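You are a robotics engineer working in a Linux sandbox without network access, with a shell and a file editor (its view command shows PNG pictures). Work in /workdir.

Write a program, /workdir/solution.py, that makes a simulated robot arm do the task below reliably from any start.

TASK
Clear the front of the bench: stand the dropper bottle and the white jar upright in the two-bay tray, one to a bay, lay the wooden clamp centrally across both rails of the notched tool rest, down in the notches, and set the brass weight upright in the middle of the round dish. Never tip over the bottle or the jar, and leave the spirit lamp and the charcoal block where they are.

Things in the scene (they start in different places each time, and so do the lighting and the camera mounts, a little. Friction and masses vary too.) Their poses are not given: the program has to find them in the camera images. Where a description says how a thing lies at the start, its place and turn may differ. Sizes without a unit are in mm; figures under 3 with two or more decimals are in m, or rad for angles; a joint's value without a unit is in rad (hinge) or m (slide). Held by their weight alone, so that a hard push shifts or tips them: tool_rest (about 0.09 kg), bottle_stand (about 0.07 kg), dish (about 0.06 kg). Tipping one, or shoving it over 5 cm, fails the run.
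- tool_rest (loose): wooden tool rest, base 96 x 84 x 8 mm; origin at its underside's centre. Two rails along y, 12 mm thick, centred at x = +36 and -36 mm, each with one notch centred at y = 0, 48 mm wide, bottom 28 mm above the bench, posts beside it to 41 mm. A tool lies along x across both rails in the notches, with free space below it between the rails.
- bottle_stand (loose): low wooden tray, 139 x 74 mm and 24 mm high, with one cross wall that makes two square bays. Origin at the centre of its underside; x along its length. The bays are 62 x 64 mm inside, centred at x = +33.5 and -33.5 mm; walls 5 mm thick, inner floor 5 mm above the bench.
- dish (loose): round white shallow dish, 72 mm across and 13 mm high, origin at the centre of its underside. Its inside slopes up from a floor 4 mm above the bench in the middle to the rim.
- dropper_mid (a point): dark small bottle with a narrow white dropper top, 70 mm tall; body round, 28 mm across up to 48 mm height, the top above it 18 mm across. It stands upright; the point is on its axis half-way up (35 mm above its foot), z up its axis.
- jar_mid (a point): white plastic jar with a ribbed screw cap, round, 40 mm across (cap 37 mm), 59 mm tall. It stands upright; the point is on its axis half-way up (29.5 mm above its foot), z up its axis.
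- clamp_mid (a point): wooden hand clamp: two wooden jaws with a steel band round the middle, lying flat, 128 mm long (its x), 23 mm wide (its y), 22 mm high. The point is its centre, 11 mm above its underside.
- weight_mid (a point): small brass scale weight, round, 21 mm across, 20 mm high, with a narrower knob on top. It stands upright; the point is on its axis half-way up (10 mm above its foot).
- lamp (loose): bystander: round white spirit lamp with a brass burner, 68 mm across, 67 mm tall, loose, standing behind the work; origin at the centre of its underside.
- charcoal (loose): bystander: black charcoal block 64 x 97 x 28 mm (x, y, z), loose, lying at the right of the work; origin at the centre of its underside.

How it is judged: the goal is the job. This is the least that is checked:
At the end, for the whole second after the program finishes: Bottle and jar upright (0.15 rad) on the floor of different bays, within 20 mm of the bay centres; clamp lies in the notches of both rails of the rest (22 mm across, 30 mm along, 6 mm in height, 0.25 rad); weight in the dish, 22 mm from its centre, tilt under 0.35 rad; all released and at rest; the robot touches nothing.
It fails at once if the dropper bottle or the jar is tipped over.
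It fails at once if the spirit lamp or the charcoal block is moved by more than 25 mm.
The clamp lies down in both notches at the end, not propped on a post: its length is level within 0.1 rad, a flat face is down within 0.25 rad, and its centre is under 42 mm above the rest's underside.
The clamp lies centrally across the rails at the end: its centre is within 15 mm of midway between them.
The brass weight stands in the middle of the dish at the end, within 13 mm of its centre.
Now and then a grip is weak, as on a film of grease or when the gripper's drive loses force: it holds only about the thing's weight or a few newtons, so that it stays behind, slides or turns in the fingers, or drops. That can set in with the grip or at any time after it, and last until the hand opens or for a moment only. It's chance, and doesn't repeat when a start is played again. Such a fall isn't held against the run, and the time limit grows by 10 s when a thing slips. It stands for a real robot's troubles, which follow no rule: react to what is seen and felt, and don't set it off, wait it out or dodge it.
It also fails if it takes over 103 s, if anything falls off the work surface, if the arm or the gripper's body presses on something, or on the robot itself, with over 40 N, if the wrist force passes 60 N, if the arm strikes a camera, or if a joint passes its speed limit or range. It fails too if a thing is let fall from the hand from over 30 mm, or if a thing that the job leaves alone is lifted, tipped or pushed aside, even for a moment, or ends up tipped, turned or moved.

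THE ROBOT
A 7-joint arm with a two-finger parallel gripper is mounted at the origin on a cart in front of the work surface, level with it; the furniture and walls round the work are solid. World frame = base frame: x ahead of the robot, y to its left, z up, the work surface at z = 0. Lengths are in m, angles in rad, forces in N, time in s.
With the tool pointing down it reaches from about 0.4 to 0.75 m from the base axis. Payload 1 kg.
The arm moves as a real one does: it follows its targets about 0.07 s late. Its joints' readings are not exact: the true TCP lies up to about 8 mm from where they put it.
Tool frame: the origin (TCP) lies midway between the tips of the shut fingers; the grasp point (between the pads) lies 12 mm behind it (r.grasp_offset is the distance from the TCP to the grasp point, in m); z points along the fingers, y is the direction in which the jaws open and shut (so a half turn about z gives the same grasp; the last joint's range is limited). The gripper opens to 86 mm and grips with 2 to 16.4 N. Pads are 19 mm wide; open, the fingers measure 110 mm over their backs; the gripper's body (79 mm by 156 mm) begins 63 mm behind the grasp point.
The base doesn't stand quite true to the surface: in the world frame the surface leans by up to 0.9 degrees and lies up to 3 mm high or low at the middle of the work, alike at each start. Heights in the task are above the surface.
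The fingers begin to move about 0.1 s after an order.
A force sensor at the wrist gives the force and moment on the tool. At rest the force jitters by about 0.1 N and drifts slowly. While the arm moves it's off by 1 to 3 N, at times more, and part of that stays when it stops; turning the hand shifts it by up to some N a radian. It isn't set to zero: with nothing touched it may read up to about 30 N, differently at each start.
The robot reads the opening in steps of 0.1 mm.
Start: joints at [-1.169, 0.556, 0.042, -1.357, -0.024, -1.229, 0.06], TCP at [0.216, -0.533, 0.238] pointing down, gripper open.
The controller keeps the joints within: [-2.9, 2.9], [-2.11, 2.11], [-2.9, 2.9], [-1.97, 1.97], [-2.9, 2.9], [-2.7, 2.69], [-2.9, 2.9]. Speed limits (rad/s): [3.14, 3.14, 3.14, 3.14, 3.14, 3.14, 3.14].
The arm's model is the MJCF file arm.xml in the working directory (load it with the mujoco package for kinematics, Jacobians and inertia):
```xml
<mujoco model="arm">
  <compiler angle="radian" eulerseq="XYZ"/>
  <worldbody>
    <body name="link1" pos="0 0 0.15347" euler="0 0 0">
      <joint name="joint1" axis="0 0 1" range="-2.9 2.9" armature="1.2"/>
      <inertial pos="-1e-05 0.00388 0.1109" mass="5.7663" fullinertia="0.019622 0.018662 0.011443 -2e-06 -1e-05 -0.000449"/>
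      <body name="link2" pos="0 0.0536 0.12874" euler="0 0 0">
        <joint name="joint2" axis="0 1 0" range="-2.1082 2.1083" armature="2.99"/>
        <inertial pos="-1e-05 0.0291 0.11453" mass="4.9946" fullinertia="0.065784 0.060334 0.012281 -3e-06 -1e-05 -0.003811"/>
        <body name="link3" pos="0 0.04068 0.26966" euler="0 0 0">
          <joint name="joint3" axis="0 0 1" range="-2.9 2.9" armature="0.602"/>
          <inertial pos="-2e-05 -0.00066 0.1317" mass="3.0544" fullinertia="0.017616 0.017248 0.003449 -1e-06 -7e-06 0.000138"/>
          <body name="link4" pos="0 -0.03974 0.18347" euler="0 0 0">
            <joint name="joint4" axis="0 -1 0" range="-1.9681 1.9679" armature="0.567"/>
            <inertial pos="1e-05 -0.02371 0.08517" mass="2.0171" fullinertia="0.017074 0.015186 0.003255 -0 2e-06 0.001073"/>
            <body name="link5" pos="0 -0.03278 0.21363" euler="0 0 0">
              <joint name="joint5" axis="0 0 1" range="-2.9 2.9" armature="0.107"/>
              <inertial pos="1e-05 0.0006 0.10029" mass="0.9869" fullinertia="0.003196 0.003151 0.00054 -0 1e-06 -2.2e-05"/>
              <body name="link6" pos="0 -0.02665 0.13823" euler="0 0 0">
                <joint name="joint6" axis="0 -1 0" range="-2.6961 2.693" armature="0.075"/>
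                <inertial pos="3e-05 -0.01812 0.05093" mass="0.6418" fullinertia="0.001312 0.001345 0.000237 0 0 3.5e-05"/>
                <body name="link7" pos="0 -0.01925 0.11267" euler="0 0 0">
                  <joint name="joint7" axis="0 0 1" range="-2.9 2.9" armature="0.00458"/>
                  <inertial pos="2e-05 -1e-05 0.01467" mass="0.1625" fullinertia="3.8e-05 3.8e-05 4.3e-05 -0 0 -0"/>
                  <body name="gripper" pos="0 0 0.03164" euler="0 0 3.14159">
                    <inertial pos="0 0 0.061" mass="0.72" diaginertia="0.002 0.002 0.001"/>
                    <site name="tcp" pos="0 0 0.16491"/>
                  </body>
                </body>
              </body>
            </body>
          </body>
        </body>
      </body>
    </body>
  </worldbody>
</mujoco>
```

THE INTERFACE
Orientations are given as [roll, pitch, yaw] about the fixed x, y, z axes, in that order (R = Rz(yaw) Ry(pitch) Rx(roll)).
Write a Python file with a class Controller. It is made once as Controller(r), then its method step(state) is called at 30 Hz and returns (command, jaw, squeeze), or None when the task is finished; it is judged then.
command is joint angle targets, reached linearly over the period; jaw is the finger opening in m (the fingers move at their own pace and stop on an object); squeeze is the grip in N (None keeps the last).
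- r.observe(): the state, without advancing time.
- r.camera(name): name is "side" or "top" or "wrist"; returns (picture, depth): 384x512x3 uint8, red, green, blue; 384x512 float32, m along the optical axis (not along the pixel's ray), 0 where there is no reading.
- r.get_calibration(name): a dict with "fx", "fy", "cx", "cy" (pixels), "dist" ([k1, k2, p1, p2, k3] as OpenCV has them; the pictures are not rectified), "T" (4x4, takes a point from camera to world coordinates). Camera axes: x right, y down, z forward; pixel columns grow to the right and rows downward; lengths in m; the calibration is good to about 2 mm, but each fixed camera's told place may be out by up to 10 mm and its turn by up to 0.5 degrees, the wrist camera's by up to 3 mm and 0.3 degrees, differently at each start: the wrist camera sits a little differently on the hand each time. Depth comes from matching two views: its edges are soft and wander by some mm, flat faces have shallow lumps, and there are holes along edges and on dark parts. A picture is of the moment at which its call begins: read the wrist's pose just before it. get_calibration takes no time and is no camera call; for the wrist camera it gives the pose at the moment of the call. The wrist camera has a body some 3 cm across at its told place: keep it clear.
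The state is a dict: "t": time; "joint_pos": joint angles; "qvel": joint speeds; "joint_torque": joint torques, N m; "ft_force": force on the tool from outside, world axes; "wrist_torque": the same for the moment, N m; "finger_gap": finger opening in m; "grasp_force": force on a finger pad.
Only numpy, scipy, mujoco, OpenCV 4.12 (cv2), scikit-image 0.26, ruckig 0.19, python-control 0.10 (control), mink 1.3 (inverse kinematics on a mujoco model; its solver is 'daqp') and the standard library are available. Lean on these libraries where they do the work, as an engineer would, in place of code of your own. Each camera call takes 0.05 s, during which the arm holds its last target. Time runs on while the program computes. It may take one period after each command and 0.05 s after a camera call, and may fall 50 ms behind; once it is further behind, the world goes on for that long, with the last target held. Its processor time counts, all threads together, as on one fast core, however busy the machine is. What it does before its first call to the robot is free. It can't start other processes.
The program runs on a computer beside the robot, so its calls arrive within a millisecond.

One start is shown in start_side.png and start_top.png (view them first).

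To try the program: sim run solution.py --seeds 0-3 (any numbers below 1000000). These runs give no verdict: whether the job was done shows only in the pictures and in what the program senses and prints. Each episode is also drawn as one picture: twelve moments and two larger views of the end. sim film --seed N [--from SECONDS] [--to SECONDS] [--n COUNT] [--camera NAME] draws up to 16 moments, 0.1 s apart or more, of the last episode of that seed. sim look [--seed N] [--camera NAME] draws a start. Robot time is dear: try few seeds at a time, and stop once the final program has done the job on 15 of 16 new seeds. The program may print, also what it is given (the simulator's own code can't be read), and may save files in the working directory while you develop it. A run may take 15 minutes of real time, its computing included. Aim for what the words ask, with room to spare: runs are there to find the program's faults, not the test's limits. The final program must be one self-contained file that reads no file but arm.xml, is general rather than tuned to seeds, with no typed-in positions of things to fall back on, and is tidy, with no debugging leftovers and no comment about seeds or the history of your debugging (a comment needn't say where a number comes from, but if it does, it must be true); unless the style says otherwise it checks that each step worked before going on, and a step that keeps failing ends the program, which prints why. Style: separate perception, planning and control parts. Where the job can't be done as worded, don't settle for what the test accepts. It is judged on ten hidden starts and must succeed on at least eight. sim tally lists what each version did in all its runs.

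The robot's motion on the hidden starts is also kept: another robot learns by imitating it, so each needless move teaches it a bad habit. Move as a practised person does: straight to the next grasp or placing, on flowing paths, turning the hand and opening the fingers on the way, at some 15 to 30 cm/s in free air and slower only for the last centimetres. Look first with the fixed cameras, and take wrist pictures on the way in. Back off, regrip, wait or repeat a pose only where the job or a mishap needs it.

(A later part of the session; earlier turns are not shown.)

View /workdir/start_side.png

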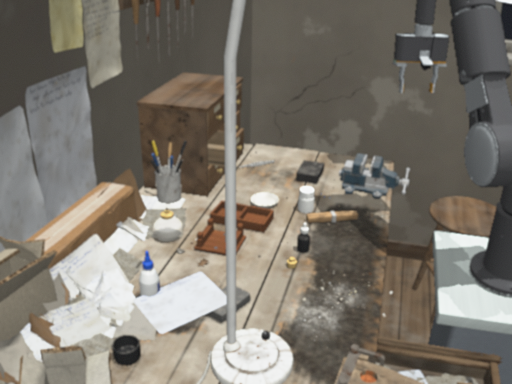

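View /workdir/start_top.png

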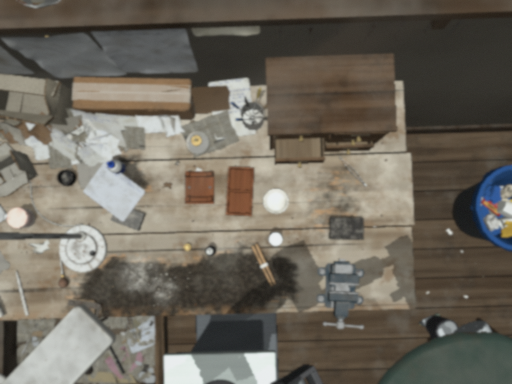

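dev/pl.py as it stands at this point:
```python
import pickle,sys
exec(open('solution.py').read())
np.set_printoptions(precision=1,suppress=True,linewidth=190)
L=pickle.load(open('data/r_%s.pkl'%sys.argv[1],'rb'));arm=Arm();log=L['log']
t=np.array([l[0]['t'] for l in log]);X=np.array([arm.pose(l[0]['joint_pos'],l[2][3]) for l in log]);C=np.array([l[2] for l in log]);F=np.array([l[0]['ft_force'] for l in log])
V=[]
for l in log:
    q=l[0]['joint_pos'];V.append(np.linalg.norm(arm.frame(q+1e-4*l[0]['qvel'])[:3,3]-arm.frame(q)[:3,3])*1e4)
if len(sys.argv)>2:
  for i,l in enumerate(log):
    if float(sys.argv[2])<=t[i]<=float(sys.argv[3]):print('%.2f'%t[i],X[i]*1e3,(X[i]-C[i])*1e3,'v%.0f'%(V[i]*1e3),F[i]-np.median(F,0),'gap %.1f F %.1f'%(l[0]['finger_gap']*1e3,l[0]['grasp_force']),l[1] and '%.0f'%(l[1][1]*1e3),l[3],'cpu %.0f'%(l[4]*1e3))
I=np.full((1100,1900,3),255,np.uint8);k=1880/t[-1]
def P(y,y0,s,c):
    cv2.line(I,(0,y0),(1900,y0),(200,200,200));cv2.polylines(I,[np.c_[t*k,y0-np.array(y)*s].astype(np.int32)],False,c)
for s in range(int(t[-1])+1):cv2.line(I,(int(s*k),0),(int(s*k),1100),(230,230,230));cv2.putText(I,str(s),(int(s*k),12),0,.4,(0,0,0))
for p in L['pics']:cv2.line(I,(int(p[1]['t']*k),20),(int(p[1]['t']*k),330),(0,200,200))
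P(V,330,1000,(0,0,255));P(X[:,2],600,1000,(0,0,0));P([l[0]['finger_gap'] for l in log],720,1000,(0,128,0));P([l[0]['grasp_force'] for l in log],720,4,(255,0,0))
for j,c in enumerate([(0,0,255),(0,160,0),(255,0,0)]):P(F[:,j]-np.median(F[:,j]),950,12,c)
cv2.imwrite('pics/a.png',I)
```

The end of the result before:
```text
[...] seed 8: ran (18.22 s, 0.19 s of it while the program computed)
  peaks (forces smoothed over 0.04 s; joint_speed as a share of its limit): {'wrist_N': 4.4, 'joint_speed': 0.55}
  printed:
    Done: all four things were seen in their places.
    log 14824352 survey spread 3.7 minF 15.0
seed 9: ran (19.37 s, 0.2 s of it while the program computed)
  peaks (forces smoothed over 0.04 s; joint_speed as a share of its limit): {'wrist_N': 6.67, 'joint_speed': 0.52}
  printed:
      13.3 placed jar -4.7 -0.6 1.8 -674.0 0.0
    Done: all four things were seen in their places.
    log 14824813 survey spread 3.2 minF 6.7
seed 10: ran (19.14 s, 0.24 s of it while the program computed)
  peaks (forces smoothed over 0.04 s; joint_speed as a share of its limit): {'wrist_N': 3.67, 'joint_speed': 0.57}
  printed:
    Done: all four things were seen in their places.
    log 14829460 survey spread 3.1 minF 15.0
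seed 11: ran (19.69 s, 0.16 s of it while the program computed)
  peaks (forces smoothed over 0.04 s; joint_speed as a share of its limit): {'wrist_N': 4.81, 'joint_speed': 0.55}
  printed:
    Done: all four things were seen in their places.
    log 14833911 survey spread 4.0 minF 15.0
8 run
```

```bash
cd /workdir; python dev/pl.py 14789082 0 30 | awk '{for(i=1;i<=NF;i++) if($i=="F" && $(i+1)>0 && $(i+1)<14.5) print}' | sed -n '1,12p'; python dev/pl.py 14824813 11.6 13.5
```

View /workdir/pics/a.png

```text
7.97 [ 407.8  116.     0.3 -522.6   -1.4] [ 0.9  0.6  1.4  1.  -1.4] v8 [-0.3 -0.3  0.2] gap 20.3 F 1.5 0 None cpu 0
16.21 [474.6 -52.9  21.    0.8   0.8] [-0.  -0.3  0.3  0.8  0.8] v4 [-0.3  0.7  0.5] gap 39.4 F 4.6 0 None cpu 0
16.44 [474.1 -51.5  21.2  -0.8   2.2] [ -0.6   1.1 -11.5  -0.8   2.2] v57 [ 1.   0.3 -1.1] gap 39.4 F 10.3 0 jar cpu 0
16.48 [472.9 -50.7  22.4  -2.4   4.9] [ -1.7   1.9 -13.9  -2.4   4.9] v71 [ 0.2  0.7 -1.5] gap 39.4 F 9.4 0 jar cpu 0
16.51 [471.9 -51.3  25.3  -4.2   6.4] [ -3.    0.9 -19.1  -4.2   6.4] v120 [ 0.2  0.5 -1.9] gap 39.4 F 9.2 0 jar cpu 0
16.54 [471.4 -52.6  29.8  -6.4   5.8] [ -4.6  -2.6 -23.3  -6.4   5.8] v152 [ 0.5 -1.  -1.1] gap 39.4 F 9.1 0 jar cpu 10
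16.62 [471.9 -55.5  42.6  -7.4   2.3] [ -5.1  -7.5 -14.7  -7.4   2.3] v112 [ 1.5 -3.   0.7] gap 39.4 F 9.1 0 jar cpu 0
16.66 [472.4 -54.   45.9  -8.6   2.8] [ -6.3  -9.3 -16.1  -8.6   2.8] v127 [ 1.4 -0.3 -1.3] gap 39.4 F 9.1 0 jar cpu 0
16.69 [472.1 -52.7  49.8  -9.6   6.4] [ -8.7 -12.2 -16.4  -9.6   6.3] v132 [ 0.  -1.2 -1.3] gap 39.4 F 9.1 0 jar cpu 0
16.73 [473.4 -50.7  54.7 -11.3   5.3] [-10.2 -15.6 -15.1 -11.3   5.3] v198 [-0.5 -1.3 -2. ] gap 39.4 F 9.1 0 jar cpu 0
16.76 [475.9 -47.4  60.4 -12.3   2.3] [-11.  -18.8 -12.4 -12.3   2.2] v212 [ 0.4 -0.5 -0.1] gap 39.4 F 9.1 0 jar cpu 1
16.79 [479.  -43.7  65.2 -12.8  -0.6] [-11.4 -22.3  -9.8 -12.8  -0.7] v204 [ 0.  -1.7  1.4] gap 39.4 F 9.1 0 jar cpu 0
11.60 [ 451.   -41.8   26.1 -527.6    8.7] [ -2.9   1.1 -18.7  -4.    8.7] v120 [-0.7 -0.8 -1.4] gap 39.3 F 15.0 0 jar cpu 0
11.63 [ 450.8  -43.1   30.3 -529.8    6.8] [ -5.   -1.1 -23.2  -6.2   6.9] v144 [-0.3 -1.1 -1.8] gap 39.3 F 15.0 0 jar cpu 20
11.72 [ 451.8  -45.4   42.8 -531.2   -0.1] [ -5.7  -4.4 -15.   -7.6  -0.1] v114 [ 0.4 -2.9 -0. ] gap 39.3 F 15.0 0 jar cpu 0
11.75 [ 452.5  -43.9   46.1 -533.4    2.1] [ -8.   -4.5 -16.5  -9.8   2.1] v128 [ 0.5 -0.1 -1.5] gap 39.3 F 15.0 0 jar cpu 0
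11.78 [ 452.9  -42.8   50.1 -533.9    5.9] [-11.5  -5.5 -16.9 -10.3   5.9] v137 [-0.9 -0.1 -1.6] gap 39.3 F 15.0 0 jar cpu 0
11.82 [ 454.8  -42.    55.1 -534.4    5.3] [-14.6  -7.4 -15.6 -10.8   5.4] v191 [-1.1 -0.9 -1.1] gap 39.3 F 15.0 0 jar cpu 0
11.85 [ 458.1  -40.6   60.9 -534.8    3.8] [-17.4  -9.4 -13.1 -11.2   3.8] v208 [-0.9 -0.7  0.8] gap 39.3 F 15.0 0 jar cpu 0
11.88 [ 462.5  -39.2   65.8 -534.9    1.6] [-19.9 -11.7 -10.7 -11.3   1.7] v197 [-0.9 -0.9  1.3] gap 39.3 F 15.0 0 jar cpu 0
11.92 [ 467.5  -36.8   69.3 -535.2    1.6] [-22.1 -13.1  -8.9 -11.6   1.7] v204 [-0.6 -1.3  0.5] gap 39.3 F 15.0 0 jar cpu 0
11.95 [ 473.3  -33.3   71.9 -535.3    2.8] [-23.5 -13.6  -7.3 -11.7   2.9] v236 [-0.4 -0.5 -0.3] gap 39.3 F 15.0 0 jar cpu 1
11.98 [ 480.4  -29.4   74.2 -534.5    2.6] [-23.7 -13.7  -5.5 -10.9   2.8] v264 [ 0.2 -0.5  0.4] gap 39.3 F 15.0 0 jar cpu 0
12.02 [ 488.1  -25.4   76.4 -533.5    0.9] [-23.3 -13.7  -3.4  -9.9   1.1] v269 [ 0.6 -0.3  0.2] gap 39.3 F 15.0 0 jar cpu 0
12.05 [ 496.   -22.2   78.6 -532.8   -2.2] [-22.8 -14.5  -1.3  -9.2  -2. ] v256 [ 0.3 -0.9  0.2] gap 39.3 F 15.0 0 jar cpu 0
12.08 [ 503.7  -19.1   80.3 -532.5   -4.8] [-22.4 -15.3   0.4  -8.9  -4.6] v253 [-0.1 -0.3  0.3] gap 39.3 F 15.0 0 jar cpu 0
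12.12 [ 511.1  -15.4   81.  -532.9   -5.4] [-22.3 -15.6   1.1  -9.3  -5.2] v245 [-0.1  0.8 -0.6] gap 39.3 F 15.0 0 jar cpu 0
12.15 [ 518.3  -11.8   80.8 -533.2   -5.4] [-22.4 -16.    0.9  -9.6  -5.2] v241 [-0.  -0.1 -0.9] gap 39.3 F 15.0 0 jar cpu 0
12.18 [ 525.2   -7.5   80.2 -532.8   -4.3] [-22.8 -15.7   0.4  -9.2  -4.1] v252 [ 0.  -0.9 -0.8] gap 39.3 F 15.0 0 jar cpu 0
12.22 [ 532.3   -2.5   79.9 -531.5   -3. ] [-23.1 -14.6   0.1  -7.9  -2.7] v268 [ 0.1 -1.6 -1.4] gap 39.3 F 15.0 0 jar cpu 0
12.25 [ 539.7    2.7   80.  -529.5   -2.8] [-23.  -13.4   0.1  -5.9  -2.5] v274 [ 0.4 -1.1 -1.2] gap 39.3 F 15.0 0 jar cpu 0
12.28 [ 547.3    7.5   80.1 -527.7   -3.2] [-22.7 -12.6   0.3  -4.1  -2.8] v265 [0.9 0.  0.2] gap 39.3 F 15.0 0 jar cpu 0
12.32 [ 554.7   11.8   80.1 -526.9   -3.2] [-22.6 -12.2   0.2  -3.3  -2.9] v250 [ 0.5  0.1 -0.3] gap 39.3 F 15.0 0 jar cpu 0
12.35 [ 561.9   15.7   79.8 -527.    -2.8] [-22.8 -12.3  -0.   -3.4  -2.4] v240 [ 0.7  0.1 -0.2] gap 39.3 F 15.0 0 jar cpu 0
12.38 [ 569.    19.4   79.6 -527.6   -2.4] [-23.  -12.6  -0.2  -4.   -2. ] v240 [ 0.6  0.3 -0.7] gap 39.3 F 15.0 0 jar cpu 0
12.42 [ 576.1   23.    79.6 -528.1   -2.3] [-23.2 -13.   -0.3  -4.6  -1.9] v243 [-0.5 -0.1 -0.2] gap 39.3 F 15.0 0 jar cpu 0
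12.45 [ 583.4   26.8   79.6 -528.4   -2.4] [-23.2 -13.2  -0.2  -4.8  -1.9] v247 [-0.4  0.4 -0.3] gap 39.3 F 15.0 0 jar cpu 0
12.48 [ 590.7   30.7   79.6 -528.4   -2.3] [-23.2 -13.2  -0.1  -4.8  -1.8] v249 [-0.7  0.  -0.6] gap 39.3 F 15.0 0 jar cpu 0
12.52 [ 598.    34.8   79.4 -528.2   -2. ] [-23.3 -13.1   0.2  -4.6  -1.5] v251 [ 0.5 -0.5 -0.9] gap 39.3 F 15.0 0 jar cpu 0
12.55 [ 605.2   38.9   79.2 -528.1   -1.7] [-23.3 -12.9   1.   -4.5  -1.2] v250 [ 0.4 -0.5 -0.1] gap 39.3 F 15.0 0 jar cpu 0
12.58 [ 612.5   42.9   78.9 -527.9   -1.7] [-23.2 -12.9   2.4  -4.3  -1.2] v249 [ 0.4 -0.1 -0.3] gap 39.3 F 15.0 0 jar cpu 1
12.62 [ 619.8   46.8   78.4 -527.8   -1.8] [-22.8 -12.8   4.3  -4.2  -1.2] v245 [ 0.7  0.5 -0.9] gap 39.3 F 15.0 0 jar cpu 0
12.65 [ 626.7   50.7   77.4 -527.7   -0.6] [-20.8 -11.5   5.8  -4.1  -0. ] v235 [ 0.8 -0.3  0.2] gap 39.3 F 15.0 0 jar cpu 0
12.68 [ 633.4   54.6   75.7 -527.5    0.9] [-21.7 -11.7   9.8  -3.9   1.5] v244 [ 0.6 -0.1  0.1] gap 39.3 F 15.0 0 jar cpu 0
12.72 [ 640.2   58.2   73.2 -526.8    0.1] [-20.3 -10.8  14.6  -3.2   0.8] v230 [ 1.6  0.2 -0.5] gap 39.3 F 15.0 0 jar cpu 21
12.80 [ 653.4   66.    64.4 -524.3    0.5] [-9.2 -3.7 10.1 -0.7  1.2] v114 [ 3.5  2.5 -1.4] gap 39.3 F 15.0 0 jar cpu 0
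12.83 [ 653.6   65.6   61.5 -527.5    3.1] [-10.8  -4.6  13.   -3.9   3.7] v86 [-1.4 -2.2 -0.5] gap 39.3 F 15.0 0 jar cpu 0
12.87 [ 656.    66.9   58.3 -527.     3.7] [-9.2 -3.6 15.1 -3.4  4.3] v188 [-1.8 -0.2  1.2] gap 39.3 F 15.0 0 jar cpu 0
12.90 [ 661.    67.9   53.7 -525.7   -2.4] [-4.3 -2.7 14.9 -2.1 -1.8] v205 [ 2.2 -0.2  1.7] gap 39.3 F 15.0 0 jar cpu 0
12.93 [ 662.8   68.4   47.5 -525.7   -1.9] [-2.6 -2.1 11.9 -2.1 -1.3] v203 [ 2.2 -0.6  0.6] gap 39.3 F 15.0 0 jar cpu 0
12.97 [ 661.8   68.7   41.  -527.2    3.7] [-3.6 -1.9  7.8 -3.6  4.3] v182 [ 0.  -0.6 -1.7] gap 39.3 F 15.0 0 jar cpu 0
13.00 [ 661.7   68.9   36.  -527.     6.4] [-3.7 -1.7  4.7 -3.4  7. ] v123 [-0.5 -0.4 -1.9] gap 39.3 F 15.0 0 jar cpu 0
13.03 [ 663.    69.2   33.1 -526.4    3.9] [-2.4 -1.4  3.2 -2.8  4.6] v66 [ 1.  -0.  -1.9] gap 39.3 F 15.0 0 jar cpu 0
13.07 [ 663.7   69.3   31.7 -525.5    2.1] [-1.7 -1.2  2.9 -1.9  2.7] v32 [ 0.2 -0.  -0.6] gap 39.3 F 15.0 0 jar cpu 0
13.10 [ 664.1   69.6   30.7 -524.2    0.6] [-1.3 -1.   2.6 -0.6  1.3] v40 [-0.1 -0.2  0.1] gap 39.3 F 15.0 0 jar cpu 0
13.13 [ 664.6   70.    29.3 -523.1   -0.6] [-0.7 -0.6  1.8  0.5  0. ] v51 [ 0.2 -0.6  0.3] gap 39.3 F 15.0 0 jar cpu 0
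13.17 [ 664.7   70.4   28.2 -522.9   -0.2] [-0.7 -0.2  0.5  0.7  0.5] v14 [-0.2  0.3  6. ] gap 39.3 F 15.0 49 None cpu 0
13.20 [ 665.1   70.3   28.2 -522.    -1.6] [-0.3 -0.2  0.5  1.6 -0.9] v2 [ 0.1 -0.5  2.2] gap 39.3 F 15.0 49 None cpu 0
13.23 [ 665.1   70.3   28.2 -521.8   -1.2] [-0.2 -0.3  0.5  1.8 -0.6] v4 [-0.8 -0.1  6. ] gap 39.3 F 15.0 49 None cpu 0
13.27 [ 665.2   70.2   28.2 -521.6   -1.4] [-0.1 -0.4  0.5  2.  -0.7] v1 [-0.6 -0.   6.6] gap 39.3 F 15.0 49 None cpu 0
13.30 [ 665.4   70.1   27.6 -522.3   -2.4] [ 0.1 -0.5 -0.1  1.3 -1.8] v31 [ 0.9 -1.   0.8] gap 41.4 F 0.0 49 None cpu 36
13.38 [ 663.8   70.5   24.9 -523.8    3.1] [-1.6 -0.1 -3.1 -0.2  3.8] v16 [-0.6 -0.4 -0.8] gap 47.6 F 0.0 49 None cpu 0
13.42 [ 663.8   70.4   25.3 -524.1    2.6] [-1.5 -0.2 -3.5 -0.6  3.3] v28 [-0.4 -0.4 -0.2] gap 48.3 F 0.0 49 None cpu 0
13.45 [ 664.5   70.2   26.  -523.8    0.8] [-0.8 -0.4 -4.3 -0.2  1.4] v28 [ 0.6 -0.3  0.3] gap 48.7 F 0.0 49 None cpu 0
13.48 [ 664.8   70.2   26.3 -523.8    0.3] [-0.6 -0.4 -6.4 -0.2  0.9] v10 [ 0.7 -0.2  0.5] gap 48.8 F 0.0 49 None cpu 0
```

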